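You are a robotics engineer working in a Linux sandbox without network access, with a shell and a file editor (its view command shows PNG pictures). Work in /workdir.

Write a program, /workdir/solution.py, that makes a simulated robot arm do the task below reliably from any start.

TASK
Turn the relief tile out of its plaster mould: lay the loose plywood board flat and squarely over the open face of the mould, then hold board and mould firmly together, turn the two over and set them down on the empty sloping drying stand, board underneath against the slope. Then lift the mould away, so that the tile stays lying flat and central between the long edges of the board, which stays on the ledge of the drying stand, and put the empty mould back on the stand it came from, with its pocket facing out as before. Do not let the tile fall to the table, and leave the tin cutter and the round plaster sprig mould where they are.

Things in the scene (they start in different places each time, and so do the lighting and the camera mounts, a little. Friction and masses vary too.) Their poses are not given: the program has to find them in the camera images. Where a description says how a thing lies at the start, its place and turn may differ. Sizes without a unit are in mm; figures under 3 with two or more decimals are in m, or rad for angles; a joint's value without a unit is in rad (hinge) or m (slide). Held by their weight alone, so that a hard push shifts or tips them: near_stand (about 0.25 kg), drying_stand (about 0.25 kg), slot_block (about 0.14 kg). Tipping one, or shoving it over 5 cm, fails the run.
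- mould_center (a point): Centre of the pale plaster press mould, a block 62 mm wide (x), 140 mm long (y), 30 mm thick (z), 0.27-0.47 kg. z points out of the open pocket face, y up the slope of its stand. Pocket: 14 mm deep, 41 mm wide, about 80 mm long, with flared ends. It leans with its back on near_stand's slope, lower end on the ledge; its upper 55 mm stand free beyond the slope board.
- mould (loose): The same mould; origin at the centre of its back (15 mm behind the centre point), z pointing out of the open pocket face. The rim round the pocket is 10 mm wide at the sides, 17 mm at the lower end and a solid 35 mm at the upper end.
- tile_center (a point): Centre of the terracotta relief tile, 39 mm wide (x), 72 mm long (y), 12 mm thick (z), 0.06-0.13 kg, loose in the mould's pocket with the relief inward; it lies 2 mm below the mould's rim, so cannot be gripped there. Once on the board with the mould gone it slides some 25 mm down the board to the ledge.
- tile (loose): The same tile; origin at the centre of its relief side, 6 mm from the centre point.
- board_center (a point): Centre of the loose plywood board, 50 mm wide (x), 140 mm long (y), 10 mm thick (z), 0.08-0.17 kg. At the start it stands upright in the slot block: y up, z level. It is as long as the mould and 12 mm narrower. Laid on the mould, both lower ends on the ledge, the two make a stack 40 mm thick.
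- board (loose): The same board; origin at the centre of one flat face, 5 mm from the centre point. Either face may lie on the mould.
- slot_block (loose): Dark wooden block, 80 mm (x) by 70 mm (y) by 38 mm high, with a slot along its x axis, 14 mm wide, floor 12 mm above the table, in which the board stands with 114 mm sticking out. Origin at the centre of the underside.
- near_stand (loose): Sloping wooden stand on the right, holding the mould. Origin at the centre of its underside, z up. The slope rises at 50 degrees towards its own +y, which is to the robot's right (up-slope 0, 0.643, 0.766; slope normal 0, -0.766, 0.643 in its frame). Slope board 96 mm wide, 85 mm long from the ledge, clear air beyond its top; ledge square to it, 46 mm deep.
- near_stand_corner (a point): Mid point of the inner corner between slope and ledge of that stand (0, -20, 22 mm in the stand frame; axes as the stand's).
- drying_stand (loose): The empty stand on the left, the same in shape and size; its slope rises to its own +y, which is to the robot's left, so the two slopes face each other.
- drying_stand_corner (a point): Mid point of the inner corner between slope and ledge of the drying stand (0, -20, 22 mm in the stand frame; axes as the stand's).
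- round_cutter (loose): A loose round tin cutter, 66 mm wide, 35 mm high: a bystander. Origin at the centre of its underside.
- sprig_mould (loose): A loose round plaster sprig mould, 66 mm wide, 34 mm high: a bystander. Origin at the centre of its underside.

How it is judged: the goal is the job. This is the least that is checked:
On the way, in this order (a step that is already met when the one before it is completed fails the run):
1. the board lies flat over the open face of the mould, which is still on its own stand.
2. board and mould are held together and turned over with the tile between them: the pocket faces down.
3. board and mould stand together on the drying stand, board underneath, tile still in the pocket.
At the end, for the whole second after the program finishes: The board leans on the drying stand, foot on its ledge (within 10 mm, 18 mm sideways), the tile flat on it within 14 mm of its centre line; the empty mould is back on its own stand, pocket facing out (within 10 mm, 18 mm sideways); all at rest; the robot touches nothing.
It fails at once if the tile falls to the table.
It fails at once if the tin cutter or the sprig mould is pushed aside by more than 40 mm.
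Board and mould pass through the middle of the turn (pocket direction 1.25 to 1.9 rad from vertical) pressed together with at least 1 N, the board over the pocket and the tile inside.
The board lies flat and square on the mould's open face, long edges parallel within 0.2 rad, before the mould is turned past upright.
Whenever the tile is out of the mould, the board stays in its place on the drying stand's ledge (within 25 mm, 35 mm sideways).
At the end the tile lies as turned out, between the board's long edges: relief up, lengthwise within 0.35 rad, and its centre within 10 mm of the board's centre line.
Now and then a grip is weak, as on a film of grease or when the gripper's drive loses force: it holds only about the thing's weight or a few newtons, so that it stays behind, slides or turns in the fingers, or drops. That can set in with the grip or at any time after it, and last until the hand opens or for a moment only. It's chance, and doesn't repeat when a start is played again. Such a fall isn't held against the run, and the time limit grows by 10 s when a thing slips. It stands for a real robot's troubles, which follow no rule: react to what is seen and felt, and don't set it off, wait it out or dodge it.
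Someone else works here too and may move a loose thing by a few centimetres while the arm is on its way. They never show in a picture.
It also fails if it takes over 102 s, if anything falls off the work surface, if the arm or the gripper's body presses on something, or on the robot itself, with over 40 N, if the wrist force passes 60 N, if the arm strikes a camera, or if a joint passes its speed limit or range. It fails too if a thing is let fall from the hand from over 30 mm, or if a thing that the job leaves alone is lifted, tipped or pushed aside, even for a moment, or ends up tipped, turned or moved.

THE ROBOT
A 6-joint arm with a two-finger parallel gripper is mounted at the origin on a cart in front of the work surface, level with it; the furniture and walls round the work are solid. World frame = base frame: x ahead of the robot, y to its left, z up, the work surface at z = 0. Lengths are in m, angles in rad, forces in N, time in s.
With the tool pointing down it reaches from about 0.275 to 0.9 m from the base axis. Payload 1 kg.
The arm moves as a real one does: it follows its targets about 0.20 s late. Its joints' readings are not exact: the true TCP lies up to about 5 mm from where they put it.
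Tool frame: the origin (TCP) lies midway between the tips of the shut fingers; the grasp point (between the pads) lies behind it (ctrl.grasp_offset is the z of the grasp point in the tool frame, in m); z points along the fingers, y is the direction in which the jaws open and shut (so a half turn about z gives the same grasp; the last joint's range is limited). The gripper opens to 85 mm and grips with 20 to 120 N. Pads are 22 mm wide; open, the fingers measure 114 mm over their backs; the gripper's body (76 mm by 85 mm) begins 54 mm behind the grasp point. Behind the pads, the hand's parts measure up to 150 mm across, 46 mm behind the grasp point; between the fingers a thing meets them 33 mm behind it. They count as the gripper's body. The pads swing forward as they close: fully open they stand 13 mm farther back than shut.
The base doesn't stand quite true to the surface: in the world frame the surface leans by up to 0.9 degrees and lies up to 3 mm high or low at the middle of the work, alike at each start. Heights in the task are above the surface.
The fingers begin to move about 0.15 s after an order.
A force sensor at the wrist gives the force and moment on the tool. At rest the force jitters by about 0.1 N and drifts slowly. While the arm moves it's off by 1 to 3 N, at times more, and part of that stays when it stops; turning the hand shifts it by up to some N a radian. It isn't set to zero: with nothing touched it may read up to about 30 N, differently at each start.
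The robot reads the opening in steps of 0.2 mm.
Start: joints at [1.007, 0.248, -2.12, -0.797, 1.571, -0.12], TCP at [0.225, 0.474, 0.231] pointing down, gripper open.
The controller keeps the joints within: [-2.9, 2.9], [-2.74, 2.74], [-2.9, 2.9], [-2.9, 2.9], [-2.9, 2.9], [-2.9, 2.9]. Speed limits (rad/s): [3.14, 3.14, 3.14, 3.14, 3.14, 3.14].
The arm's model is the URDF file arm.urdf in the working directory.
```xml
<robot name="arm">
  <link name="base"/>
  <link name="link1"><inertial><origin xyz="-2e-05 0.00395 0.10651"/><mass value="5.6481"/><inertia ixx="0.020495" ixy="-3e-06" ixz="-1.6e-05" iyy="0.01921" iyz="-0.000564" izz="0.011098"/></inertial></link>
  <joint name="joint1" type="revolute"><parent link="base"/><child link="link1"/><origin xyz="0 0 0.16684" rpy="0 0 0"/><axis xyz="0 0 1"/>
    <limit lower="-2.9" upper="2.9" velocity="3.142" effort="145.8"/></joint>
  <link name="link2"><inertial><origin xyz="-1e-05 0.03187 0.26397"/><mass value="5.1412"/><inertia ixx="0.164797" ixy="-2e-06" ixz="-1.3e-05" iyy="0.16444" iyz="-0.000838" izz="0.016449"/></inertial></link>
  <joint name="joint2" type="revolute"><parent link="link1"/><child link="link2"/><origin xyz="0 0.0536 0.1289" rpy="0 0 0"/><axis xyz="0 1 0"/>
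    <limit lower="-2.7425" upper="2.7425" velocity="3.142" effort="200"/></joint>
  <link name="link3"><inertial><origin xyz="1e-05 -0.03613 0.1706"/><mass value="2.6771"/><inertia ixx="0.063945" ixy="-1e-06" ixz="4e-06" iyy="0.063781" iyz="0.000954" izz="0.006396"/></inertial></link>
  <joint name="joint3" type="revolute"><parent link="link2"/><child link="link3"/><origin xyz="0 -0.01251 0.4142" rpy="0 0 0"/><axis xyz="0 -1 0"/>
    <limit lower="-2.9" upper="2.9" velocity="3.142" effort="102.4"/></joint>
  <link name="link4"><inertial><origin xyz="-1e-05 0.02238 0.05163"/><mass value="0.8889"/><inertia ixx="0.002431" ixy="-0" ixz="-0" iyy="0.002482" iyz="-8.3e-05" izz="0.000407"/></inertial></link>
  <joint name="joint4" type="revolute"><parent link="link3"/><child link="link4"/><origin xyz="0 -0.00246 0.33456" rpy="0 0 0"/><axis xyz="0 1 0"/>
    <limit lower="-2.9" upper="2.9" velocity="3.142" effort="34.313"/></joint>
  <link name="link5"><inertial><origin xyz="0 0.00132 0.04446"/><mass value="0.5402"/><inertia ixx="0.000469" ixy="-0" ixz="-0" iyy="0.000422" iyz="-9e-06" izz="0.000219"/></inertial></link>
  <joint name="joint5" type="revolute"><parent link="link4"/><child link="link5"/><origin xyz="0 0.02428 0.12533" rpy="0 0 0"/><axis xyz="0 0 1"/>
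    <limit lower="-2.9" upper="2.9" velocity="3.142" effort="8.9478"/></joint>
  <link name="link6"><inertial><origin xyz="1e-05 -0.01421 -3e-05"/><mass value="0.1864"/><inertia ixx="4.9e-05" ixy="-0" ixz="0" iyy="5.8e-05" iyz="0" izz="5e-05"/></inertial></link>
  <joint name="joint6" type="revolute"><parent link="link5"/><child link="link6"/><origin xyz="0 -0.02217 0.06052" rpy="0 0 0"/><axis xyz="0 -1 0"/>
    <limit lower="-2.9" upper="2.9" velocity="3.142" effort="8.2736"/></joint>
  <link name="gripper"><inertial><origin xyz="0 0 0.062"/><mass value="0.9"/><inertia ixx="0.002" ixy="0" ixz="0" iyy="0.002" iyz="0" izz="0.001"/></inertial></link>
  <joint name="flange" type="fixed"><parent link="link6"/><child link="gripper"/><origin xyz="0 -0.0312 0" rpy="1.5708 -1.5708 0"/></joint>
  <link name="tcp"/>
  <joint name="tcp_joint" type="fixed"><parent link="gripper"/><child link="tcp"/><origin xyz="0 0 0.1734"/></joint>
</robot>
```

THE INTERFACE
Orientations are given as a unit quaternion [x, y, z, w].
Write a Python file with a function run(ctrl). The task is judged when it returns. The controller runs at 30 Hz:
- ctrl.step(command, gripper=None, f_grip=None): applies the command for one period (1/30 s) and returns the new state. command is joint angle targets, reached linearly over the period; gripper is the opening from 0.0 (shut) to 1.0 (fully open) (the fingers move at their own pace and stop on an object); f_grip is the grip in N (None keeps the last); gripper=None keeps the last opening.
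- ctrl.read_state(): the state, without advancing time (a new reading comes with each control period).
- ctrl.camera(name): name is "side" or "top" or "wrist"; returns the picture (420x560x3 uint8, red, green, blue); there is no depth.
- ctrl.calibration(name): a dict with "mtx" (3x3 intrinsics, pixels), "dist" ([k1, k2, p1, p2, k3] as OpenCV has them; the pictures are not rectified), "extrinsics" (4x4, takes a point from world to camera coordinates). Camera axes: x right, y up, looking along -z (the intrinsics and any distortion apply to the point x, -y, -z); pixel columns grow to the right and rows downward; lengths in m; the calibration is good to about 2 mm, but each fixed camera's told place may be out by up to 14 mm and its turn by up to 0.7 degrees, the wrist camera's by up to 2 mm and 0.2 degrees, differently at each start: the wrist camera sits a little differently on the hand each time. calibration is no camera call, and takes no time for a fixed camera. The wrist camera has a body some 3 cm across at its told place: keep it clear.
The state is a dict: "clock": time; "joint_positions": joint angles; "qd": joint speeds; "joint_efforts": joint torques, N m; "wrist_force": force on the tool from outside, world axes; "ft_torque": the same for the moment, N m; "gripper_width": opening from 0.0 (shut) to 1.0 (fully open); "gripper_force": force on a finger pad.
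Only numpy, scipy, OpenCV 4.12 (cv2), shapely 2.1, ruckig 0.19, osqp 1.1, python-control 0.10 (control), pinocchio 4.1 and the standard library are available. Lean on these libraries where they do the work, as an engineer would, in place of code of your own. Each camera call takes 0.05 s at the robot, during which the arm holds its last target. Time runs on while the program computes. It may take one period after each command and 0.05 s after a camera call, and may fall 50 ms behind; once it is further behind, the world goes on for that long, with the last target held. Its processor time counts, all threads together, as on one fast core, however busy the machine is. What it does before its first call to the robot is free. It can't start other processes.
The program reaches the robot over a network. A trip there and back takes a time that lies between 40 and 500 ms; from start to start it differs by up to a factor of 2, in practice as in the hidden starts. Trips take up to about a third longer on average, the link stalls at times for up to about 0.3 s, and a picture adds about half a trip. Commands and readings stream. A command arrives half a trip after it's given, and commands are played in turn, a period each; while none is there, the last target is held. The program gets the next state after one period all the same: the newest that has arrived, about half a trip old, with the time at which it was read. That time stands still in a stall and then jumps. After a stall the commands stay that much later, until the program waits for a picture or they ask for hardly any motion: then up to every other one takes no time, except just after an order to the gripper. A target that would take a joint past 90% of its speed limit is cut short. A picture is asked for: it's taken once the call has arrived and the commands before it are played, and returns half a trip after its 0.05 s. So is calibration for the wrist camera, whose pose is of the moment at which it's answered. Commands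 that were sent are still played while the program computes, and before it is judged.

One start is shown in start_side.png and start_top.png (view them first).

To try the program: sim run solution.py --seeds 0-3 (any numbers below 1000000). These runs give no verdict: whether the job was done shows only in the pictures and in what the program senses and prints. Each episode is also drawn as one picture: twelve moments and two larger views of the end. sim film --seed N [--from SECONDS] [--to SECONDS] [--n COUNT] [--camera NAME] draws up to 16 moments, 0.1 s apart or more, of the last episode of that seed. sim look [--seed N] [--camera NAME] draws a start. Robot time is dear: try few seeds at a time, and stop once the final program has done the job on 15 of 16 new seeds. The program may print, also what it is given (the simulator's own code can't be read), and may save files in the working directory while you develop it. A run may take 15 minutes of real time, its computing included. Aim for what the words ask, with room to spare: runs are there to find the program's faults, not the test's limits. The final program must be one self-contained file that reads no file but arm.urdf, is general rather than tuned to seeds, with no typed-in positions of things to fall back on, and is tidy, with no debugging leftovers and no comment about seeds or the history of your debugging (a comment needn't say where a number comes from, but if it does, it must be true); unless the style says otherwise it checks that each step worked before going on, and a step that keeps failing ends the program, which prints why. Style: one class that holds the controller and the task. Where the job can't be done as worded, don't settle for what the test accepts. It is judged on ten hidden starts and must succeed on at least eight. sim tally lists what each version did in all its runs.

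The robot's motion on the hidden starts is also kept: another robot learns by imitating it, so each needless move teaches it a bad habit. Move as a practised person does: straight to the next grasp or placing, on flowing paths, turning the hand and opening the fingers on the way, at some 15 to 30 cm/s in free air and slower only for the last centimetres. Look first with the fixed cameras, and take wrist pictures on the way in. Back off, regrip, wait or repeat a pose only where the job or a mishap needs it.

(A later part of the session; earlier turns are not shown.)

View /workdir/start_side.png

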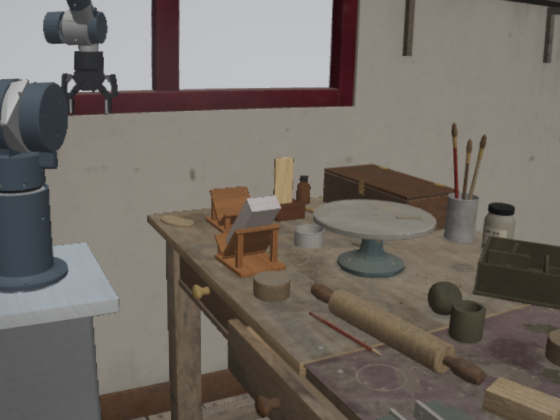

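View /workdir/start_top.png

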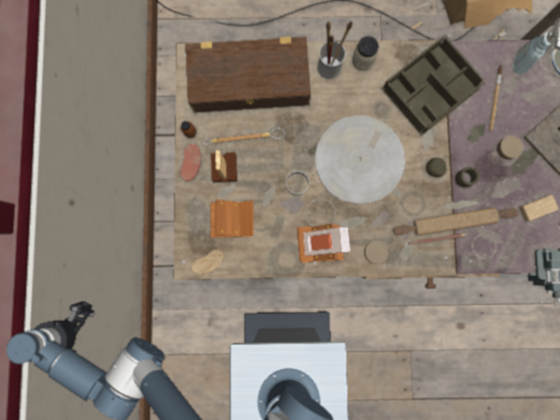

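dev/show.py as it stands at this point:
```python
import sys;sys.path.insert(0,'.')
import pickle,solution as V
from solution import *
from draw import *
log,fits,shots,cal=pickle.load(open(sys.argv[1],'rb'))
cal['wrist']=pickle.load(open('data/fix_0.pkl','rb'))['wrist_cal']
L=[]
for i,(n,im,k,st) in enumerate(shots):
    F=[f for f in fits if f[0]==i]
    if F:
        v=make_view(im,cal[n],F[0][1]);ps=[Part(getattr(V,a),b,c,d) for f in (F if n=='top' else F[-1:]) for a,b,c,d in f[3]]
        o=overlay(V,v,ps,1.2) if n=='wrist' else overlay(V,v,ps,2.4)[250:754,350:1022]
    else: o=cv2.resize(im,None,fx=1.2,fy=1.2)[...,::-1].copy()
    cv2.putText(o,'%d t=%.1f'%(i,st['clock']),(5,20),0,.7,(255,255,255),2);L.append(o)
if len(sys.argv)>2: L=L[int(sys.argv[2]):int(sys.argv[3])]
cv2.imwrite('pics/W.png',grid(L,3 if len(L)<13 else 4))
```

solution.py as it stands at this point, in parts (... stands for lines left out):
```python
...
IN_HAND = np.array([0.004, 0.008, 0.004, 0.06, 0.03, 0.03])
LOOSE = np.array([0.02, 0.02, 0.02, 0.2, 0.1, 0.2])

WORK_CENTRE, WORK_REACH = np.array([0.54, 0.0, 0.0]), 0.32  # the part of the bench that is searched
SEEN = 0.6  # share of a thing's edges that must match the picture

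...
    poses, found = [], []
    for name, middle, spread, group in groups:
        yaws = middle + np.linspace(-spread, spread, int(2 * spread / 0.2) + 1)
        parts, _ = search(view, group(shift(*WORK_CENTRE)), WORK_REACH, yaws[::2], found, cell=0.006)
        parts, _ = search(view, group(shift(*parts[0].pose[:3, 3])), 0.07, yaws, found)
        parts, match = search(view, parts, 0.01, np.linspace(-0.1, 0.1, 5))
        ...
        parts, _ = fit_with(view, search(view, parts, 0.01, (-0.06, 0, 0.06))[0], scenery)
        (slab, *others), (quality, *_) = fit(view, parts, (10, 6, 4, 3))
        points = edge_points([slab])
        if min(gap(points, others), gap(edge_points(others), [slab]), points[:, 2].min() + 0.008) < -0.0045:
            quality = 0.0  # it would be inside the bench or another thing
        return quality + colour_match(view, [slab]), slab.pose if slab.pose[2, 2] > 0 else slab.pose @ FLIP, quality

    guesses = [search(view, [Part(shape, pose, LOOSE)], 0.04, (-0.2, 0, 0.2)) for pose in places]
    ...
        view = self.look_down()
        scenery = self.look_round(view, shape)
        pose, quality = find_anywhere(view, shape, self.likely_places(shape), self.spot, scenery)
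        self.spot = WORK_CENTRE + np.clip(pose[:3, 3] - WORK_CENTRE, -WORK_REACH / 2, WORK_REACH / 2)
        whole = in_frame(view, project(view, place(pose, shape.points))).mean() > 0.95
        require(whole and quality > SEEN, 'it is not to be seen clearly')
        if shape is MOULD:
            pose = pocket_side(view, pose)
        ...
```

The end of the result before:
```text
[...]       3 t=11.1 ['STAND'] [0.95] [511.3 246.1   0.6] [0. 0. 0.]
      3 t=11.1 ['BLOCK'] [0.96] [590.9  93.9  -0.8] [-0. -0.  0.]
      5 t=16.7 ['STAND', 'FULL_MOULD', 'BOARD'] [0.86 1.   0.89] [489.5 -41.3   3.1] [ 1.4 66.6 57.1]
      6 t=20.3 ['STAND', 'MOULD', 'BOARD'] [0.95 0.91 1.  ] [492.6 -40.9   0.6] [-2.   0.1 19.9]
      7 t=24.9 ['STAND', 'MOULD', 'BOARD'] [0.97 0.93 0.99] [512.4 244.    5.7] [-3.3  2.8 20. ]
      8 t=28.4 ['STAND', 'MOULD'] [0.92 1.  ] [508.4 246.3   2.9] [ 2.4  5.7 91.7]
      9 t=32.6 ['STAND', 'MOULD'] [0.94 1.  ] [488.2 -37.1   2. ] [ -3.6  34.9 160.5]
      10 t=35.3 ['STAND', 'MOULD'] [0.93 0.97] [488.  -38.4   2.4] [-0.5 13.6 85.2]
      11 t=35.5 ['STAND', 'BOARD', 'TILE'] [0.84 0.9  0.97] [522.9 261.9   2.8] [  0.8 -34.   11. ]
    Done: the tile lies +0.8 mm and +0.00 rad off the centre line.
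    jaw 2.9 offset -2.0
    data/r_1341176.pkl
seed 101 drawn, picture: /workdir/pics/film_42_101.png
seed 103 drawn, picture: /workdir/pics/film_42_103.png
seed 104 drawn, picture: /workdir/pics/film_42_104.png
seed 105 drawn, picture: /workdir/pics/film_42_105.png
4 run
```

```bash
cd /workdir; python dev/show.py data/r_1317210.pkl 6 10; cp pics/W.png pics/A.png; python dev/show.py data/r_1333662.pkl 2 8
```

View /workdir/pics/A.png

View /workdir/pics/W.png

View /workdir/pics/film_42_104.png

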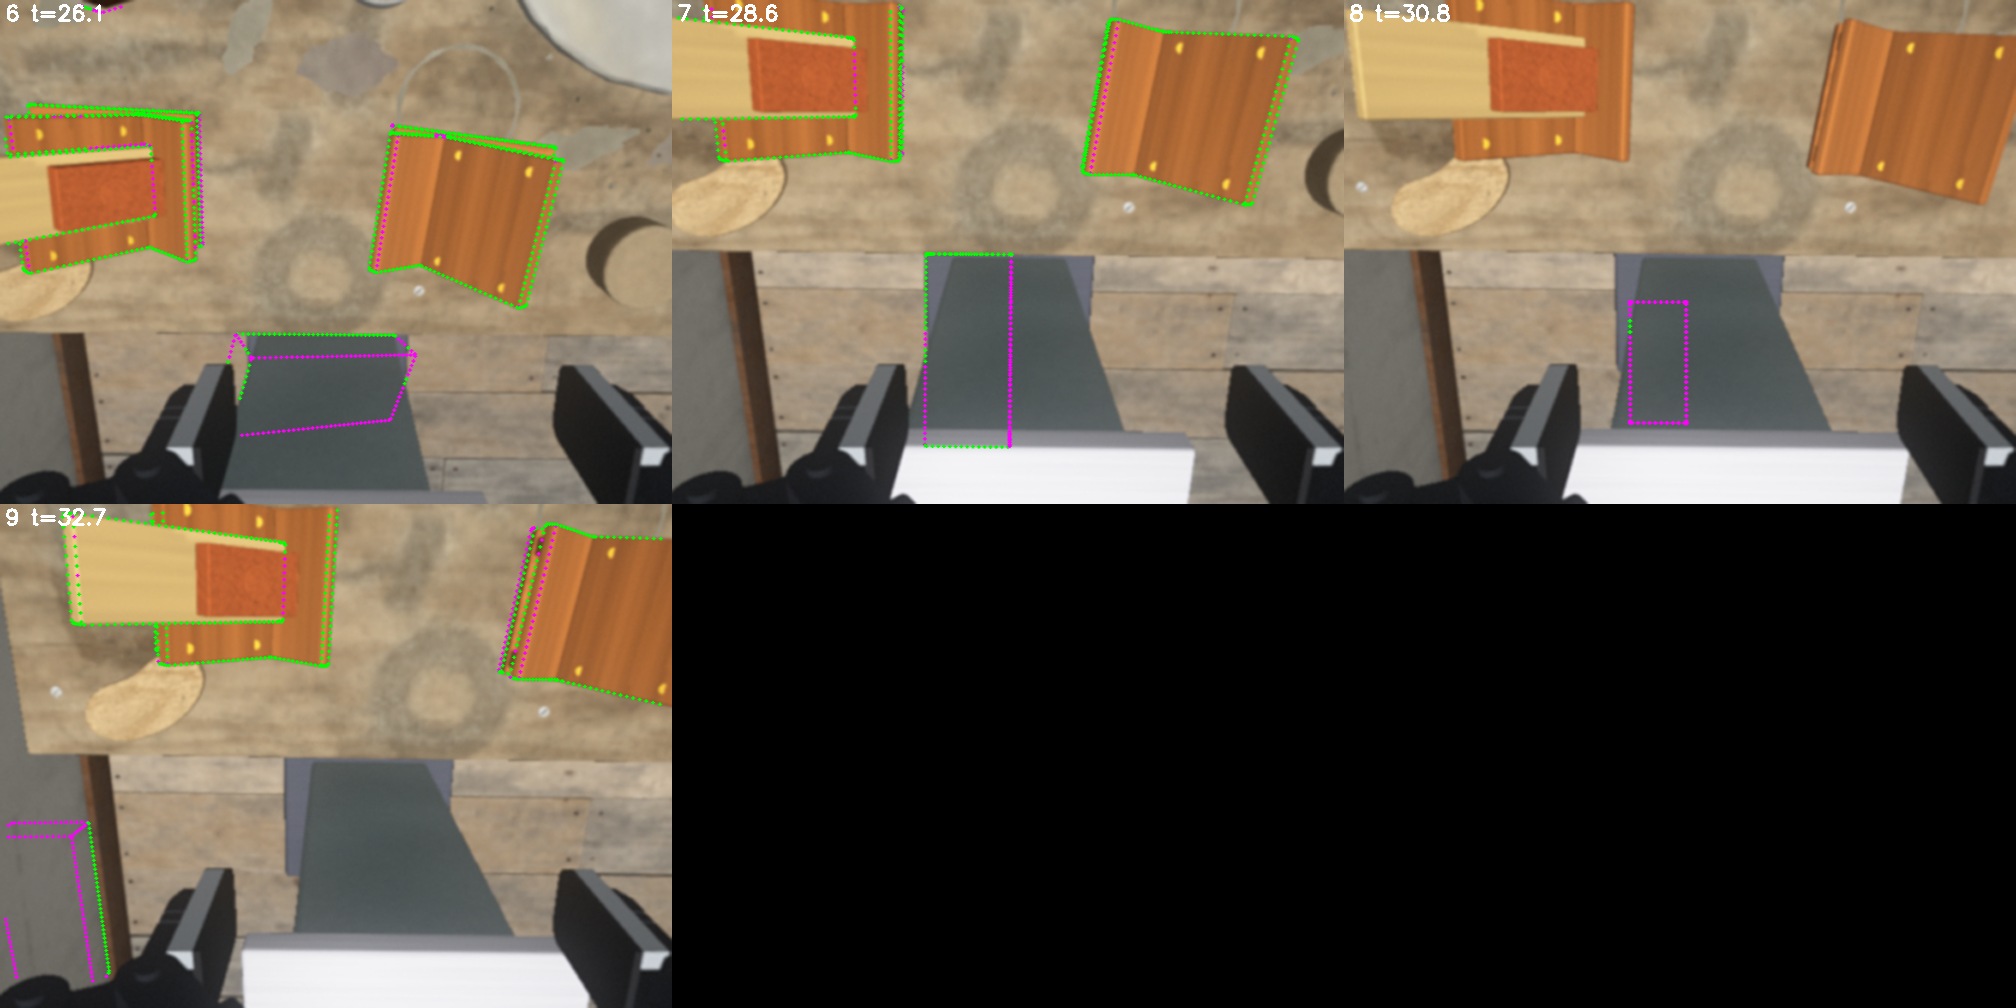

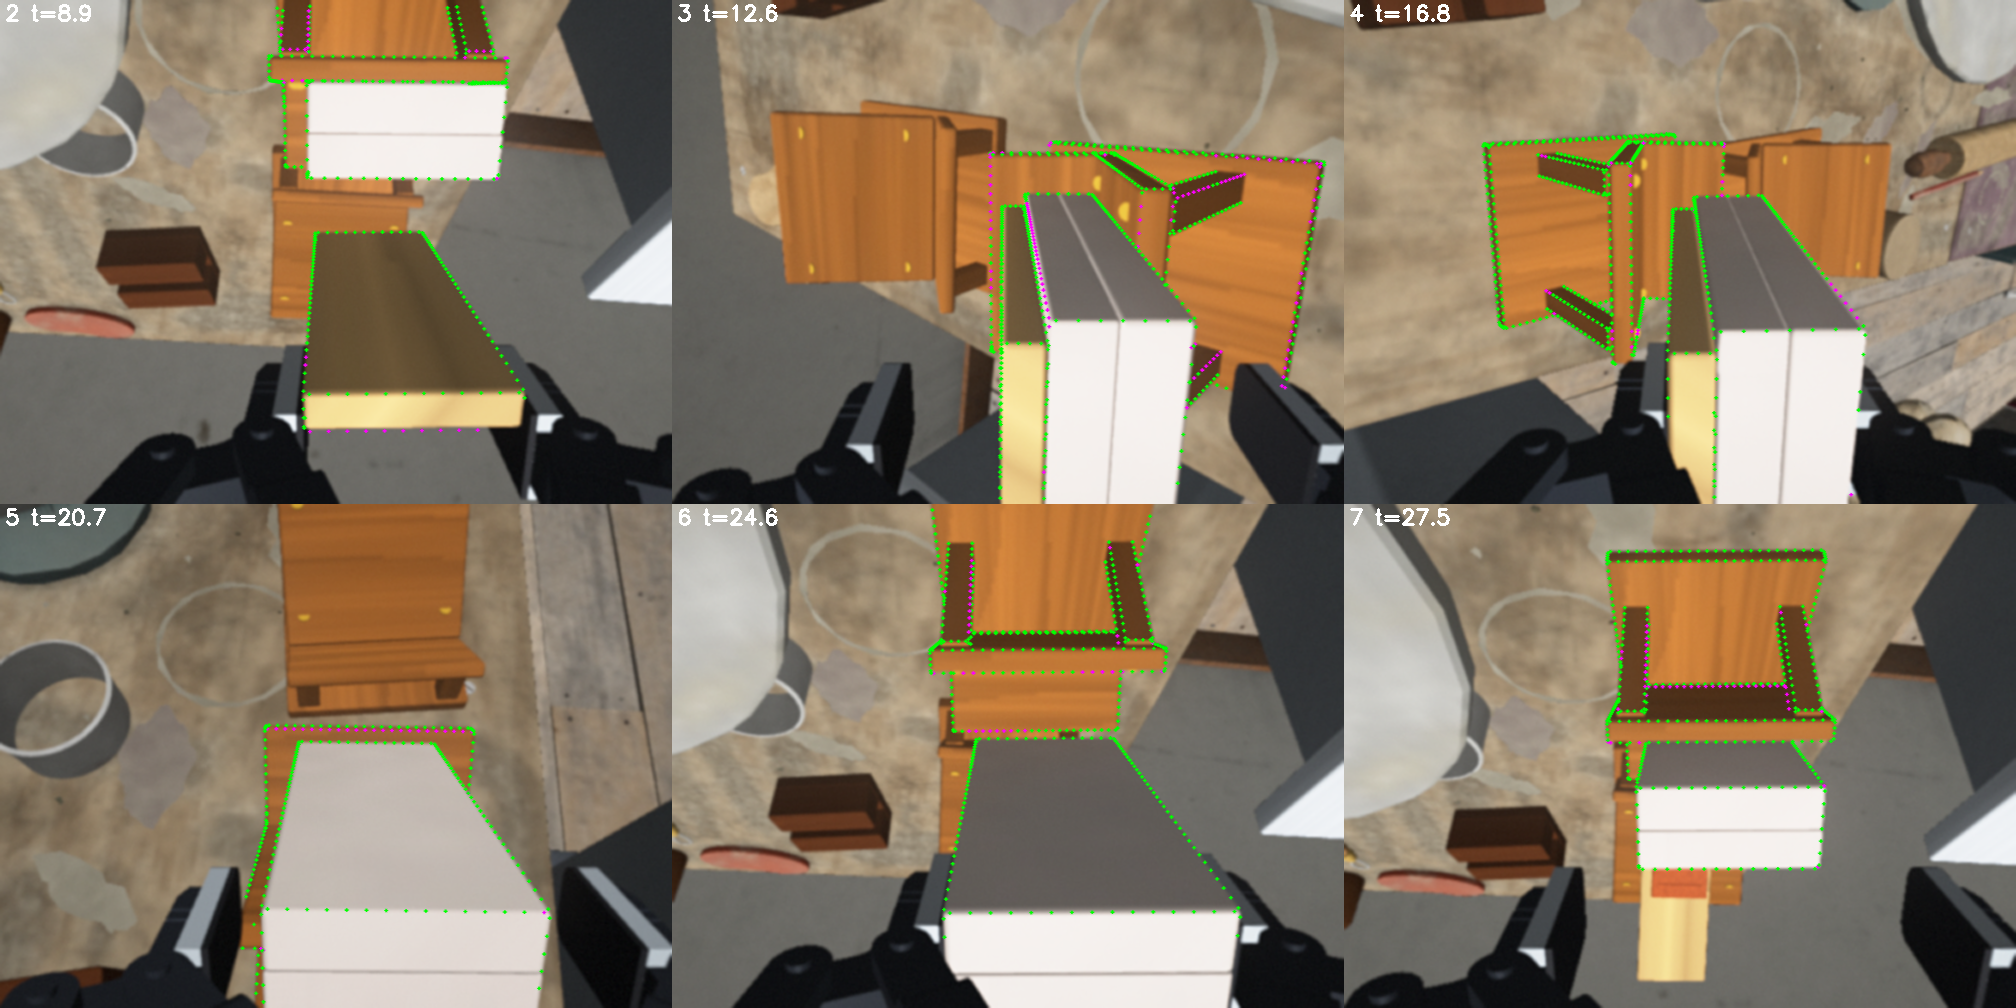

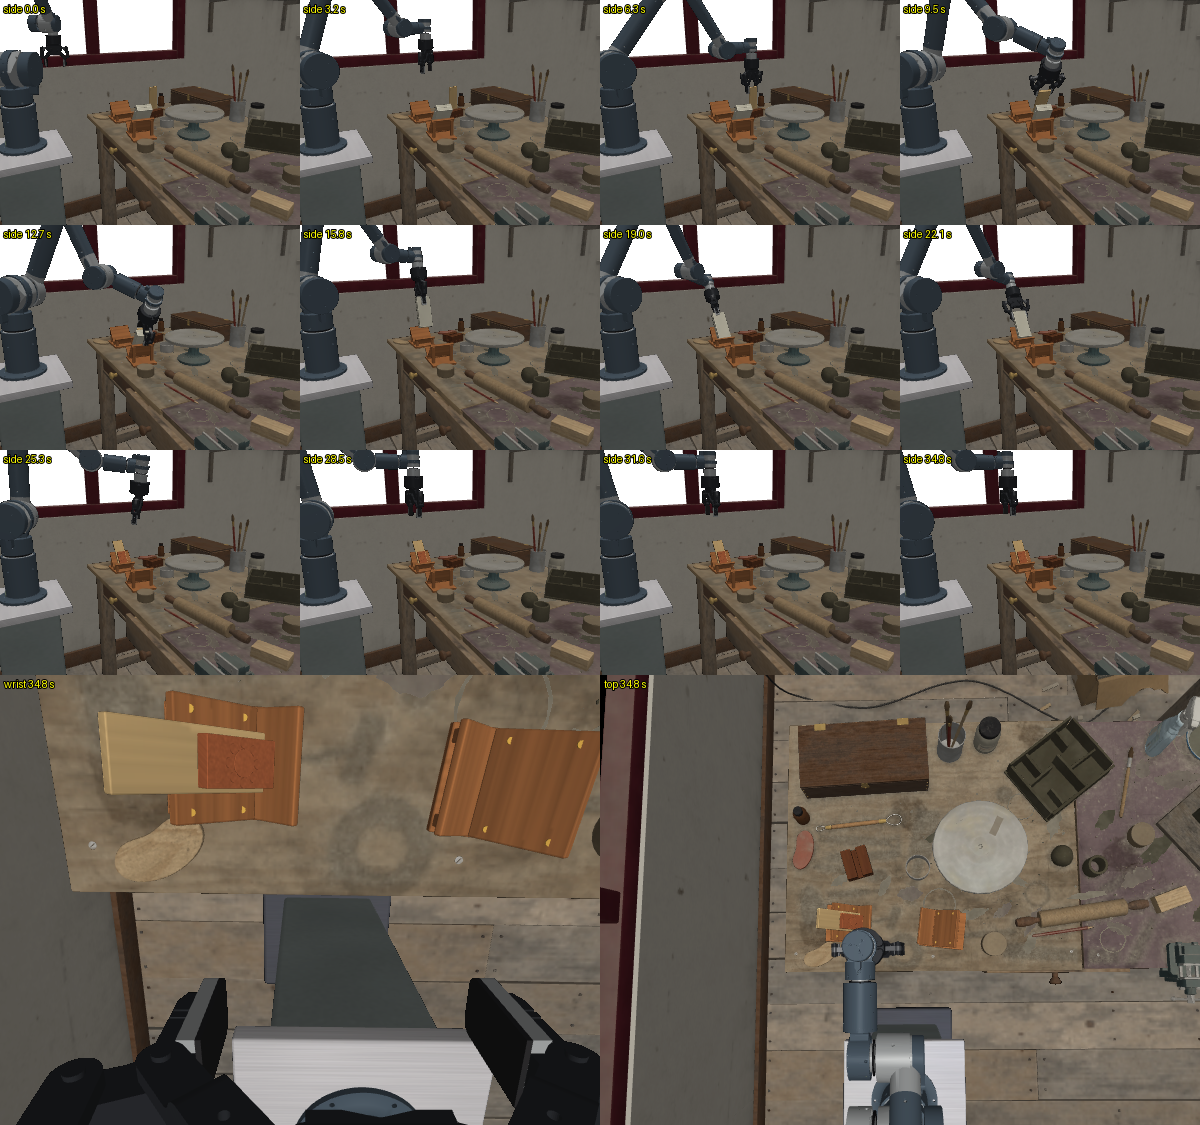

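```bash
cd /workdir; python - <<'E'
s=open('dev/vision.py').read()
def rep(a,b):
    global s
    assert a in s,a
    s=s.replace(a,b)
rep("WORK_CENTRE, WORK_REACH = np.array([0.54, 0.0, 0.0]), 0.32  # the part of the bench that is searched","# The part of the bench that is searched: its middle, and how far it reaches along x and y.\nWORK_CENTRE, WORK_REACH = np.array([0.54, 0.0, 0.0]), np.array([0.2, 0.32])")
rep("WORK_REACH, yaws[::2]","WORK_REACH.max(), yaws[::2]")
rep('''        if min(gap(points, others), gap(edge_points(others), [slab]), points[:, 2].min() + 0.008) < -0.0045:
            quality = 0.0  # it would be inside the bench or another thing
''','''        overlap = -min(gap(points, others), gap(edge_points(others), [slab]), points[:, 2].min() + 0.008)
        if overlap > 0.0045 or (np.abs(slab.pose[:2, 3] - WORK_CENTRE[:2]) > WORK_REACH).any():
            return -1.0, slab.pose, 0.0
''')
open('dev/vision.py','w').write(s)
s=open('dev/task.py').read()
rep('''        self.spot = WORK_CENTRE + np.clip(pose[:3, 3] - WORK_CENTRE, -WORK_REACH / 2, WORK_REACH / 2)
''','''        self.spot = pose[:3, 3] if quality > 0.4 else (self.spot + WORK_CENTRE) / 2
''')
rep("require(whole and quality > SEEN,","require(whole and quality > 0.7,")
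open('dev/task.py','w').write(s)
E
cat dev/vision.py dev/task.py > solution.py
echo '{"1341176":[1,58,2,0.85],"1348246":[3,60,2,0.85],"1317210":[2,60,2,0.85]}' > dev/faults.json; sim run dev/rec.py --seeds 101,104,105 | cut -c1-200; sed -n '/^def grasp/,$p' solution.py
```

```text
seed 101: ran (28.36 s, 0.65 s of it while the program computed)
  peaks (forces smoothed over 0.04 s; joint_speed as a share of its limit): {'wrist_N': 7.64, 'joint_speed': 0.51}
  printed:
    fault [3, 60, 2, 0.85]
      1 t=4.3 ['BLOCK', 'BOARD'] [0.99 0.92] [630.7 131.6   1. ] [ 3.  -0.4 82.1]
      2 t=8.8 ['STAND', 'FULL_MOULD', 'BOARD'] [0.94 1.   0.87] [ 451.4 -127.7    2.2] [-4.1 65.9 56.1]
      3 t=12.4 ['STAND', 'MOULD', 'BOARD'] [0.93 0.96 1.  ] [ 452.3 -129.8    1. ] [-0.3  0.1 19.9]
      4 t=16.6 ['STAND', 'MOULD', 'BOARD'] [0.95 0.97 1.  ] [483.9  71.7   3.2] [-1.   0.7 19.7]
      5 t=20.0 ['STAND', 'MOULD'] [0.92 1.  ] [483.7  74.3   1.1] [ 1.8  5.7 91.9]
      6 t=24.0 ['STAND', 'MOULD'] [0.96 0.91] [ 452.4 -126.9    2.6] [  1.3  33.6 158.3]
      7 t=26.7 ['STAND', 'MOULD'] [0.95 0.98] [ 452.  -127.9    2.8] [-0.3 13.7 85.1]
      8 t=26.9 ['STAND', 'BOARD', 'TILE'] [0.92 0.97 0.97] [482.2  69.6   1.1] [  0.7 -34.   11. ]
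    Done: the tile lies +0.7 mm and +0.00 rad off the centre line.
    jaw 1.5 offset -0.3
    data/r_1348246.pkl
seed 104: ran (29.42 s, 0.94 s of it while the program computed)
  peaks (forces smoothed over 0.04 s; joint_speed as a share of its limit): {'wrist_N': 6.9, 'joint_speed': 0.51}
  printed:
    fault [2, 60, 2, 0.85]
      1 t=4.2 ['BLOCK', 'BOARD'] [0.94 0.98] [623.4 120.5   0.9] [-1.3 -0.4 82.1]
      2 t=8.8 ['STAND', 'FULL_MOULD', 'BOARD'] [0.93 1.   0.95] [ 445.1 -104.4    2.1] [-3.4 68.2 56.3]
      3 t=12.5 ['STAND', 'MOULD', 'BOARD'] [0.86 0.91 1.  ] [ 445.8 -106.3    1.5] [-0.5  0.1 19.8]
      4 t=16.9 ['STAND', 'MOULD', 'BOARD'] [0.96 0.98 1.  ] [462.4 142.5   3.2] [-1.6  2.2 19.7]
      5 t=20.4 ['STAND', 'MOULD'] [0.94 1.  ] [462.6 144.4   1.2] [ 1.6  5.8 91.8]
      6 t=24.9 ['STAND', 'MOULD'] [0.95 1.  ] [ 445.8 -104.     2.7] [  1.3  30.2 162.1]
      7 t=27.7 ['STAND', 'MOULD'] [0.95 0.99] [ 445.5 -105.2    2.7] [-0.4 13.7 85.3]
      8 t=28.0 ['STAND', 'BOARD', 'TILE'] [0.97 0.95 0.94] [443.6 145.7   1.1] [  3.8 -34.   11. ]
    Done: the tile lies +3.8 mm and +0.00 rad off the centre line.
    jaw 0.7 offset -0.5
    data/r_1317210.pkl
seed 105: ran (38.46 s, 1.39 s of it while the program computed)
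  peaks (forces smoothed over 0.04 s; joint_speed as a share of its limit): {'wrist_N': 13.29, 'joint_speed': 0.58}; upsets: ['drying_stand was moved 29 mm at 5.4 s']
  printed:
    fault [1, 58, 2, 0.85]
      1 t=4.4 ['BLOCK', 'BOARD'] [0.98 0.92] [586.4  96.6   1.9] [-5.8 -0.4 82.1]
      2 t=8.6 ['STAND', 'FULL_MOULD', 'BOARD'] [0.92 1.   0.81] [488.6 -39.8   1.7] [ 2.9 54.2 57.2]
      3 t=12.9 ['STAND', 'MOULD', 'BOARD'] [0.95 0.9  1.  ] [492.3 -41.7  -0.5] [-2.6 -0.  19.9]
      4 t=17.8 ['STAND', 'MOULD', 'BOARD'] [0.95 0.94 0.99] [512.3 244.1   6.1] [-4.9  3.6 19.9]
      5 t=21.4 ['STAND', 'MOULD'] [0.92 1.  ] [508.5 246.4   3.1] [ 2.8  5.7 91.7]
    23.9 s, return_mould: the load has slipped out of the fingers.
      6 t=26.4 ['STAND'] [0.93] [485.3 -47.6  -0.1] [-0. -0.  0.]
      6 t=26.5 ['STAND', 'BOARD'] [0.75 0.36] [510.3 242.6   3.7] [ 0.3 21.2 78.8]
      6 t=26.5 ['BLOCK'] [0.95] [589.1  92.1  -1.6] [-0. -0.  0.]
      8 t=34.1 ['STAND', 'MOULD'] [0.93 0.8 ] [483.9 -42.3   1.8] [ -0.   37.8 162.6]
      9 t=36.8 ['STAND', 'MOULD'] [0.97 0.97] [484.3 -36.9   2.2] [-0.3 13.7 85.1]
      10 t=37.1 ['STAND', 'BOARD', 'TILE'] [0.83 0.9  0.69] [519.1 258.3   3.6] [ -6.2 -34.   11. ]
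    Done: the tile lies -6.2 mm and +0.00 rad off the centre line.
    jaw 0.1 offset -2.6
    data/r_1341176.pkl
seed 101 drawn, picture: /workdir/pics/film_45_101.png
seed 104 drawn, picture: /workdir/pics/film_45_104.png
seed 105 drawn, picture: /workdir/pics/film_45_105.png
3 run
def grasp(depth, height=0.0, roll=0.0, pitch=0.0):
    """Tool pose in a slab's frame, `depth` below its upper end.

    Without roll and pitch the fingers point along the slab, the jaws close across its width
    and the camera is behind its back. Pitch leans the hand out over its face."""
    return shift(0, LENGTH / 2 - depth, height) @ turn(x=np.pi / 2 + pitch) @ turn(z=roll - np.pi / 2)


# The pads stand proud of the board's upper face only, so as to clear the mould's rim.
BOARD_GRASP = grasp(0.034, 0.008)
STACK_GRASP = grasp(0.045, 0.005, -np.pi / 2)
MOULD_GRASP = grasp(0.045)
# Depth, height and pitch of the grasps for slabs that have fallen.
BOARD_RESCUES = [(0.034, 0.010, 0), (0.03, 0.003, np.pi / 4)] + [(d, -0.0045, np.pi / 2) for d in (0.055, 0.03, 0.08)]
MOULD_RESCUES = [(0.045, 0, 0), (0.045, -0.004, np.pi / 4)] + [(d, -0.007, np.pi / 2) for d in (0.06, 0.035, 0.08)]


def clearance(tool, opening, scenery):
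    """Least distance from the hand to the bench and the scenery."""
    half = opening / 2
    fingers = product((-0.011, 0, 0.011), (-half - 0.015, -half, half, half + 0.015), np.linspace(-0.05, -0.006, 5))
    knuckles = product((-0.02, 0.02), np.linspace(-0.075, 0.075, 7), (-0.065,))
    body = product((-0.038, 0, 0.038, 0.095), (-0.043, 0, 0.043), (-0.125, -0.16))
    palm = product((-0.038, 0, 0.038), (-0.043, 0, 0.043), (-0.073,))
    points = place(tool, np.array([*fingers, *knuckles, *body, *palm]))
    return min(points[:, 2].min() + 0.005, gap(points, scenery))


def choose_grasp(shape, pose, opening, scenery):
    """Best way to take a slab that is out of place: (which way round it gets laid, grasp)."""
    is_mould = shape is MOULD
    ways = zip((np.eye(4), FLIP, END_FOR_END, END_FOR_END @ FLIP), (0, 2, 4, 4) if is_mould else (0, 0, 0, 0))
    options = []
    for (way, penalty), (rank, (depth, height, pitch)), roll in product(
            ways, enumerate(MOULD_RESCUES if is_mould else BOARD_RESCUES), (0, np.pi)):
        hold = grasp(depth, height, roll, pitch)
        tool = pose @ way @ hold
        room = clearance(tool, opening, scenery)
        if tool[2, 2] < -0.6 and abs(heading(tool)) < 2.3 and room > 0:
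            cost = penalty + 0.1 * rank + 0.6 * pitch + 0.1 * roll + tool[2, 2] - 100 * min(room, 0.008)
            options.append((cost, way, hold))
    require(options, 'it lies where the fingers cannot get at it')
    return min(options, key=first)[1:]


def plan(tools, lead, slow_start, slow_end):
    """Tool poses, one per period, along a smooth curve with the given poses as control points.

    The point `lead` of the tool frame follows the curve while the hand turns about it.
    The first slow_start and last slow_end metres are crept."""
    quaternions = Rotation.from_matrix([(HAND_DOWN @ tool)[:3, :3] for tool in tools]).as_quat(canonical=True)
    degree = min(2, len(tools) - 1)
    knots = np.r_[np.zeros(degree), np.linspace(0, 1, len(tools) - degree + 1), np.ones(degree)]
    spline = BSpline(knots, np.c_[[place(tool, lead) for tool in tools], quaternions], degree)

    def sample(shares):
        values = spline(shares)
        poses = np.tile(np.eye(4), (len(shares), 1, 1))
        poses[:, :3, :3] = HAND_DOWN[:3, :3] @ Rotation.from_quat(values[:, 3:]).as_matrix()
        poses[:, :3, 3] = values[:, :3] - poses[:, :3, :3] @ lead
        return poses

    shares = np.linspace(0, 1, 200)
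    path = sample(shares)
    turns = Rotation.from_matrix(path[:, :3, :3])
    steps = np.c_[np.diff(path[:, :3, 3], axis=0), (turns[1:] * turns[:-1].inv()).as_rotvec() * SPEED / SPIN]
    lengths = np.linalg.norm(steps, axis=1) + 1e-9
    way = np.r_[0, np.cumsum(lengths)]
    bend = np.linalg.norm(np.diff(steps / lengths[:, None], axis=0), axis=1) / lengths[1:]
    limit = np.r_[0, np.minimum(SPEED, np.sqrt(ACCELERATION / (bend + 1e-6))), 0]
    limit = np.where((way < slow_start) | (way[-1] - way < slow_end), np.minimum(limit, CREEP), limit)
    speed = np.sqrt((limit ** 2 + 2 * ACCELERATION * np.abs(way[:, None] - way)).min(1))
    times = np.r_[0, np.cumsum(2 * lengths / (speed[1:] + speed[:-1]))]
    progress = np.interp(np.arange(-PERIOD, times[-1] + 3 * PERIOD, PERIOD), times, way)
    return sample(np.interp(uniform_filter1d(progress, 5, mode='nearest'), way, shares))


# ---------------------------------------------------------------- the robot and its job

class TileTurner:
    """Holds the controller and what is known of the scene, and does the job step by step.

    A step raises RuntimeError when a check fails; it is then tried again from a fresh look."""

    def __init__(self, ctrl):
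        self.ctrl = ctrl
        self.model = pin.buildModelFromUrdf('arm.urdf')
        self.data = self.model.createData()
        self.tcp = self.model.getFrameId('tcp')
        self.state = ctrl.read_state()
        self.q = np.array(self.state['joint_positions'])  # last joint target
        self.pose = self.forward(self.q)  # and its tool pose
        self.wrist = ctrl.calibration('wrist')
        self.hand_eye = between(self.pose, camera_pose(self.wrist))
        self.jaw_middle = 0.0  # tool y at which the wrist camera sees the middle of the jaws

        self.near = self.dry = self.block = self.mould = self.board = None  # poses as last seen
        self.load = []  # parts in the hand, in the tool frame
        self.hold = None  # the grasp they were taken with
        self.clamped = 0.0  # and the opening it closed to
        self.spot = None  # where to look first after a mishap
        self.board_offset = 0.0  # of the board across the mould

    # ---- arm

    def forward(self, q):
        pin.framesForwardKinematics(self.model, self.data, q)
        return self.data.oMf[self.tcp].homogeneous.copy()

    def inverse(self, pose, q):
        for _ in range(40):
            now = self.forward(q)
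            error = np.r_[pose[:3, 3] - now[:3, 3], rotation(pose[:3, :3] @ now[:3, :3].T)]
            if np.linalg.norm(error) < 1e-5:
                break
            jacobian = pin.computeFrameJacobian(self.model, self.data, q, self.tcp, pin.LOCAL_WORLD_ALIGNED)
            change = np.linalg.solve(jacobian, error)
            q = q + change * min(1, 0.3 / np.abs(change).max())
        require(np.linalg.norm(error) < 1e-5 and (np.abs(q) < self.model.upperPositionLimit - 0.02).all(),
                'the arm cannot reach there')
        return q

    def step(self, opening=None, force=None):
        self.state = self.ctrl.step(self.q, None if opening is None else opening / FULL_OPENING, force)

    def wait(self, seconds):
        for _ in range(round(seconds / PERIOD)):
            self.step()

    def glide(self, q, seconds):
        start = self.q
        for share in np.linspace(0, 1, round(seconds / PERIOD) + 1)[1:]:
            self.q = start + (q - start) * share * (2 - share)
            self.step()
        self.pose = self.forward(self.q)

    def move(self, poses, lead=np.zeros(3), slow_start=0.0, slow_end=0.0, guarded=False):
        """Follow a curve to the last pose. A guarded move backs off from a bump and returns False."""
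        targets = [self.q]
        for pose in plan([self.pose] + poses, lead, slow_start, slow_end):
            targets.append(self.inverse(pose, targets[-1]))
        stretch = np.abs(np.diff(targets, axis=0)).max() / (JOINT_SPEED * PERIOD)
        require(stretch < 3, 'the path leads through a singular pose')
        if stretch > 1:
            curve = make_interp_spline(np.linspace(0, 1, len(targets)), targets, k=1)
            targets = curve(np.linspace(0, 1, int(len(targets) * stretch) + 1))
        rest_force, free = np.array(self.state['wrist_force']), self.q
        for last, self.q in zip(targets, targets[1:]):
            self.step()
            if self.load_gone():
                self.glide(self.q + 4 * (self.q - last), 8 * PERIOD)
                self.check_load()
            if guarded and np.linalg.norm(self.state['wrist_force'] - rest_force) > BUMP:
                self.glide(free, 0.15)
                return False
            free = np.array(self.state['joint_positions'])
        self.pose = poses[-1]
        return True

    def approach(self, goal, opening=FULL_OPENING):
        """Go over the top of things to the pose from which a grasp is looked at."""
        hover = goal @ shift(z=-HOVER - 0.015)
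        self.step(opening)
        self.move([raised(hover, max(0.0, 0.2 - hover[2, 3])), hover] if hover[2, 3] < 0.17 else [hover])

    # ---- cameras

    def look(self):
        """Wrist picture, taken once the arm has caught up with its target."""
        self.wait(0.25)
        for _ in range(30):
            if np.abs(self.state['joint_positions'] - self.q).max() < 0.03:
                break
            self.step()
        picture = self.ctrl.camera('wrist')
        self.state = self.ctrl.read_state()
        self.check_load()
        return make_view(picture, self.wrist, self.forward(self.state['joint_positions']) @ self.hand_eye)

    def look_from_top(self):
        calibration = self.ctrl.calibration('top')
        return make_view(self.ctrl.camera('top'), calibration, camera_pose(calibration))

    def look_down(self):
        """Rise clear with an open hand and look down on the spot of a mishap."""
        overview = shift(*self.spot[:2], 0.27) @ HAND_DOWN
        self.step(FULL_OPENING)
        if distance(self.pose, overview) > 0.005:
            back = self.pose @ shift(z=-np.clip(1.2 * (0.19 - self.pose[2, 3]), 0.005, 0.09))
            self.move([back, raised(back, max(0.005, 0.22 - back[2, 3])), overview])
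        return self.look()

    def look_round(self, view, missing):
        """Update the things other than a missing slab from a picture, and return them as obstacles."""
        things = (STAND, self.near), (STAND, self.dry), (BLOCK, self.block)
        groups = [[Part(shape, pose, ON_TABLE)] for shape, pose in things]
        if missing is BOARD:
            groups[0].append(Part(FULL_MOULD, self.mould, SEATED, 0))
        else:
            groups[1].append(Part(BOARD, self.dry @ seat(0.005), SEATED, 0))
        for group in groups:
            parts, quality = locate(view, group)
            if quality[0] > SEEN:
                group[:] = parts
        self.near, self.dry, self.block = (group[0].pose for group in groups)
        if missing is BOARD:
            self.mould = groups[0][1].pose
        scenery = [Part(part.shape, part.pose, FIXED) for group in groups for part in group]
        return scenery + find_round_things(view, self.spot)

    def likely_places(self, missing):
        if missing is MOULD:
            turned = self.dry @ MOULD_TURNED
            return [self.near @ MOULD_HOME, turned, turned @ shift(z=-0.012)]
        slot = [self.block @ shift(z=0.012) @ turn(x=lean) @ shift(z=-0.012) @ IN_SLOT for lean in (-0.14, 0, 0.14)]
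        return slot + [self.mould @ ON_MOULD, self.dry @ seat(0.005)]

    # ---- gripper

    def opening(self):
        return self.state['gripper_width'] * FULL_OPENING

    def load_gone(self):
        return bool(self.load) and self.opening() < self.clamped - 0.005

    def check_load(self):
        if self.load_gone():
            self.spot = (self.forward(self.state['joint_positions']) @ self.load[0].pose)[:3, 3]
            load, self.load = self.load, []
            self.close(20)
            if self.opening() > 0.004:
                self.load = load
                raise RuntimeError('the load has shifted and hangs askew in the fingers')
            raise RuntimeError('the load has slipped out of the fingers')

    def close(self, force):
        """Close the fingers until they press, or have stopped for a while."""
        self.step(0.0, force)
        ordered = since = self.state['clock']
        opening = self.opening()
        for _ in range(90):
            self.step()
            now = self.state['clock']
            if abs(self.opening() - opening) > 0.0005:
                since, opening = now, self.opening()
            pressing = self.state['gripper_force'] > 0.7 * force and now > since
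            if pressing or opening < 0.002 or (now > since + 0.3 and now > ordered + 1.3):
                break

    def grip(self, parts, hold, size, force):
        """Move in on the first of the parts and grip them all; together they are `size` thick."""
        goal = parts[0].pose @ hold @ shift(y=-self.jaw_middle)
        self.spot = parts[0].pose[:3, 3]
        way = distance(self.pose, goal)
        if way > 0.02:
            require(self.move([goal @ shift(z=-0.7 * way), goal @ shift(z=-0.3 * way), goal],
                              slow_end=0.005, guarded=True), 'the fingers met something on the way in')
        else:
            self.move([goal])
        for _ in range(TRIES):
            self.close(force)
            fits = abs(self.opening() - size) < 0.004
            if fits and self.state['gripper_force'] > 0.7 * force:
                self.load = [p._replace(pose=between(goal, p.pose), slack=IN_HAND, base=None) for p in parts]
                self.hold, self.clamped = hold, self.opening()
                return
            self.step(min(size + 0.016, FULL_OPENING))
            self.wait(0.9)
            require(fits, 'the fingers did not close on it squarely')
        raise RuntimeError('the grip stays weak')

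    def release(self):
        self.load = []
        self.wait(0.15)
        self.step(FULL_OPENING)
        self.wait(0.3)

    # ---- carrying

    def usual_hold(self):
        """Whether the load is held along its length, with the camera not over its face."""
        return abs(self.hold[2, 2]) < 0.1 and self.hold[2, 0] < 0.1

    def hover_over(self, target):
        """Tool pose from which the camera sees past the load to the place where it is to go."""
        tool = target @ np.linalg.inv(self.load[0].pose)
        if not self.usual_hold():
            return raised(tool, 0.04) @ shift(0, 0.065, -HOVER)
        return target @ shift(0, HOVER, np.sign(target[2, 2]) * HOVER / 2) @ np.linalg.inv(self.load[0].pose)

    def carry(self, lift, target, slow_start=0.004):
        """Lift the load along the given tool poses and swing it over to hover above a pose."""
        foot = place(self.load[0].pose, np.array([0, -LENGTH / 2, 0]))
        self.move(lift + [self.hover_over(target)], lead=foot, slow_start=slow_start)

    def set_down(self, support, rest):
        """Look at support and load, lay the load at pose `rest` of the support's last part, let go.

        Returns the support as seen, and whether the hand has kept its grasp's place on the load."""
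        for _ in range(TRIES):
            hover = self.pose
            view = self.look()
            tool = view.camera @ np.linalg.inv(self.hand_eye)
            held = find_in_hand(view, moved(self.load, tool), tool)
            parts, quality = locate(view, support, held, off_centre=len(support) > 1)
            if min(quality[:len(support)]) < SEEN:
                self.move([hover @ shift(z=-0.03)])
                continue
            support, self.load = parts[:len(support)], moved(parts[len(support):], np.linalg.inv(tool))
            slip = self.load[0].pose @ self.hold
            in_place = np.linalg.norm(slip[:3, 3]) < 0.012 and np.linalg.norm(rotation(slip)) < 0.12
            if in_place and len(self.load) == 1:
                self.jaw_middle = np.clip(slip[1, 3], -0.003, 0.003)
            if self.lower(support[-1].pose @ rest):
                self.release()
                return [part.pose for part in support], in_place
            self.move([hover])
        raise RuntimeError('there is no clear place to set the load down')

    def lower(self, target):
        """Bring the load down to a pose on a slope; False if it met something well short of it.

        A slab that has swung down between the pads is stood on its foot and tipped back."""
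        slab = self.load[0]
        actual = np.linalg.inv(slab.pose)
        outward = np.sign(target[2, 2])
        overhang = min(between(slab.pose, part.pose)[1, 3] for part in self.load)
        target = target @ shift(0, GAP - overhang, outward * GAP)
        edge = shift(0, -LENGTH / 2, outward * slab.shape.halves[0, 2])
        swung = -outward * rotation(actual @ np.linalg.inv(self.hold))[0]

        def tipped(steeper):
            return target @ edge @ turn(x=outward * steeper) @ np.linalg.inv(edge) @ actual

        goal = tipped(max(0.15 * abs(swung), swung - 0.3))
        landing = tipped(swung) if swung > 0.12 else goal
        self.spot = target[:3, 3]
        if not self.move([raised(landing, 0.03), landing], slow_end=0.008, guarded=True):
            return distance(self.pose, landing) < 0.008
        if landing is not goal:
            self.move([goal], lead=(slab.pose @ edge)[:3, 3], guarded=True)
        return True

    def rescue(self, shape, force):
        """Find a slab that is out of place and grip it. Returns its pose, and which way round it is held."""
        view = self.look_down()
        scenery = self.look_round(view, shape)
        pose, quality = find_anywhere(view, shape, self.likely_places(shape), self.spot, scenery)
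        self.spot = pose[:3, 3] if quality > 0.4 else (self.spot + WORK_CENTRE) / 2
        whole = in_frame(view, project(view, place(pose, shape.points))).mean() > 0.95
        require(whole and quality > 0.7, 'it is not to be seen clearly')
        if shape is MOULD:
            pose = pocket_side(view, pose)
        width = 2 * shape.halves[0, 0]
        way, hold = choose_grasp(shape, pose, width + 0.016, scenery)
        self.approach(pose @ way @ hold, width + 0.016)
        view = self.look()
        parts, quality = max((fit_with(view, guess, scenery) for guess in (
            [Part(shape, pose, LOOSE)], search(view, [Part(shape, pose, LOOSE)], 0.02, (-0.1, 0, 0.1))[0])),
            key=lambda found: found[1][0])
        require(quality[0] > SEEN, 'it is not where it seemed to be')
        self.grip([parts[0]._replace(pose=parts[0].pose @ way)], hold, width, force)
        return parts[0].pose, way

    def lift_high(self, target):
        """Lifting poses that take a rescued slab over everything on its way to a pose."""
        hover = self.hover_over(target)
        if distance(self.pose, hover) < 1.6 * HOVER and np.linalg.norm(rotation(between(self.pose, hover))) < 0.5:
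            return [raised(self.pose, 0.03)]
        lowest = edge_points(moved(self.load, self.pose))[:, 2].min()
        return [raised(self.pose, height) for height in (0.03, 0.15 - lowest, 0.18 - lowest)] + [raised(hover, 0.08)]

    def change_grip(self, slab, twist, in_place):
        """Go from the grasp just opened to the next one: by twisting round the slab where there is room."""
        if in_place:
            self.move([slab @ pose for pose in twist])
        else:
            back = self.pose @ shift(z=-0.07)
            hover = slab @ twist[-1] @ shift(z=-HOVER)
            self.move([back, raised(back, 0.03), raised(hover, 0.04), hover])

    # ---- steps

    def find_things(self, again):
        self.near, self.dry, self.block = survey(self.look_from_top())
        self.mould, self.board = self.near @ MOULD_HOME, self.block @ IN_SLOT

    def stack_at(self, stand, mould):
        return [Part(STAND, stand, ON_TABLE), Part(MOULD, mould, SEATED, 0), Part(BOARD, mould @ ON_MOULD, SEATED, 1)]

    def inspect_stack(self):
        """Check that the board lies flat and square on the mould on its own stand."""
        parts, quality = locate(self.look(), self.stack_at(self.near, self.mould))
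        require(min(quality) > SEEN, 'the board does not lie flat on the mould')
        self.near, self.mould, self.board = (part.pose for part in parts)
        lie = between(self.mould, self.board)
        self.board_offset = lie[0, 3]
        require(abs(lie[0, 3]) < 0.004 and abs(rotation(lie)[2]) < 0.05, 'the board does not lie square on the mould')

    def inspect_turned(self):
        """Check that the mould lies on the drying stand, a board's thickness off the slope."""
        parts, quality = locate(self.look(), self.stack_at(self.dry, self.mould)[:2])
        require(quality[0] > 0.4 and quality[1] > SEEN, 'board and mould do not stand on the drying stand')
        self.dry, self.mould = (part.pose for part in parts)

    def lay_board(self, again):
        if again:
            self.rescue(BOARD, BOARD_FORCE)
            lift = self.lift_high(self.mould @ ON_MOULD)
        else:
            self.spot = self.board[:3, 3]
            self.approach(self.board @ BOARD_GRASP)
            (block, board), quality = locate(
                self.look(), [Part(BLOCK, self.block, ON_TABLE), Part(BOARD, self.board, SLOTTED, 0)], off_centre=True)
            require(quality[1] > SEEN, 'the board is not to be seen in its block')
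            # What the top camera had wrong about the block, it has wrong about the stands too.
            error = shift(*np.clip(block.pose[:2, 3] - self.block[:2, 3], -0.025, 0.025))
            self.block, self.near, self.dry, self.mould = block.pose, *(error @ [self.near, self.dry, self.mould])
            self.grip([board], BOARD_GRASP, 0.050, BOARD_FORCE)
            lift = [raised(self.pose, 0.03), raised(self.pose, 0.12)]
        self.carry(lift, self.mould @ ON_MOULD)
        (self.near, self.mould), in_place = self.set_down(
            [Part(STAND, self.near, ON_TABLE), Part(FULL_MOULD, self.mould, SEATED, 0)], ON_MOULD)
        self.change_grip(self.mould, [grasp(0.042, 0.005, -roll) for roll in (0, np.pi / 4, np.pi / 2)],
                         in_place and self.usual_hold())
        self.inspect_stack()

    def turn_over(self, again):
        if again:
            view = self.look_down()
            parts, quality = locate(view, self.stack_at(self.dry, self.dry @ MOULD_TURNED)[:2])
            if min(quality) > SEEN:
                self.dry, self.mould = (part.pose for part in parts)
                self.approach(self.mould @ MOULD_GRASP)
                self.inspect_turned()
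                return
            parts, quality = locate(view, self.stack_at(self.near, self.near @ MOULD_HOME), off_centre=True)
            require(min(quality[:2]) > SEEN, 'the mould is on neither stand')
            self.near, self.mould = parts[0].pose, parts[1].pose
            self.approach(self.mould @ STACK_GRASP)
            try:
                self.inspect_stack()
            except RuntimeError:
                self.lay_board(again)
        self.grip([Part(MOULD, self.mould, IN_HAND), Part(BOARD, self.board, IN_HAND)], STACK_GRASP, 0.040, STACK_FORCE)
        # Drawn up along the slope, the stack stays on its ledge if the grip gives.
        lift = [self.mould @ shift(0, along, out) @ between(self.mould, self.pose)
                for along, out in ((0.015, 0.003), (0.06, 0.009))]
        self.carry(lift + [raised(lift[1], 0.035)], self.dry @ MOULD_TURNED)
        (self.dry,), in_place = self.set_down([Part(STAND, self.dry, ON_TABLE)], MOULD_TURNED)
        self.mould = self.dry @ MOULD_TURNED
        self.change_grip(self.mould, [grasp(0.042, 0.005, -np.pi / 4), grasp(0.042)], in_place)
        self.inspect_turned()

    def return_mould(self, again):
        way = np.eye(4)
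        if again:
            self.mould, way = self.rescue(MOULD, MOULD_FORCE)
        else:
            self.grip([Part(MOULD, self.mould, IN_HAND)], MOULD_GRASP, 0.062, MOULD_FORCE)
        home = self.near @ MOULD_HOME
        if distance(self.mould, self.dry @ MOULD_TURNED) < 0.025:
            # Straight off the slope until the rim clears the tile, which the pocket centres on the board.
            lift = [self.mould @ shift(self.board_offset, along, -out) @ between(self.mould, self.pose)
                    for along, out in ((0.001, 0.003), (0.002, 0.012), (0.003, 0.03))]
            self.carry(lift + [raised(lift[-1], 0.05)], home, slow_start=0.014)
        else:
            self.carry(self.lift_high(home), home)
        (self.near,), _ = self.set_down([Part(STAND, self.near, ON_TABLE)], MOULD_HOME)
        self.move([self.pose @ shift(z=-HOVER)])
        require(way[2, 2] > 0, 'the mould could only be laid back with its pocket inwards')
        parts, quality = locate(self.look(), self.stack_at(self.near, self.near @ MOULD_HOME)[:2])
        require(min(quality) > SEEN and abs(between(parts[0].pose, parts[1].pose)[0, 3]) < 0.012,
                'the mould does not lie properly on its stand')

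    def check_tile(self, again):
        view = self.look_from_top()
        board = self.dry @ seat(0.005)
        parts, quality = locate(view, [Part(STAND, self.dry, LEVEL), Part(BOARD, board, SEATED, 0),
                                       Part(TILE, board @ shift(0, -0.034, 0.011), SEATED, 1)])
        require(min(quality) > SEEN, 'the tile is not to be seen on the board')
        lie = between(parts[1].pose, parts[2].pose)
        print(f'Done: the tile lies {1000 * lie[0, 3]:+.1f} mm and {rotation(lie)[2]:+.2f} rad off the centre line.')

    def run(self):
        for step in (self.find_things, self.lay_board, self.turn_over, self.return_mould, self.check_tile):
            for attempt in range(TRIES):
                try:
                    step(again=attempt > 0)
                    break
                except RuntimeError as trouble:
                    print(f'{self.state["clock"]:.1f} s, {step.__name__}: {trouble}.')
                    if self.load or attempt == TRIES - 1:
                        print(f'Stopping: {step.__name__} cannot be completed.')
                        return


def run(ctrl):
    TileTurner(ctrl).run()
```

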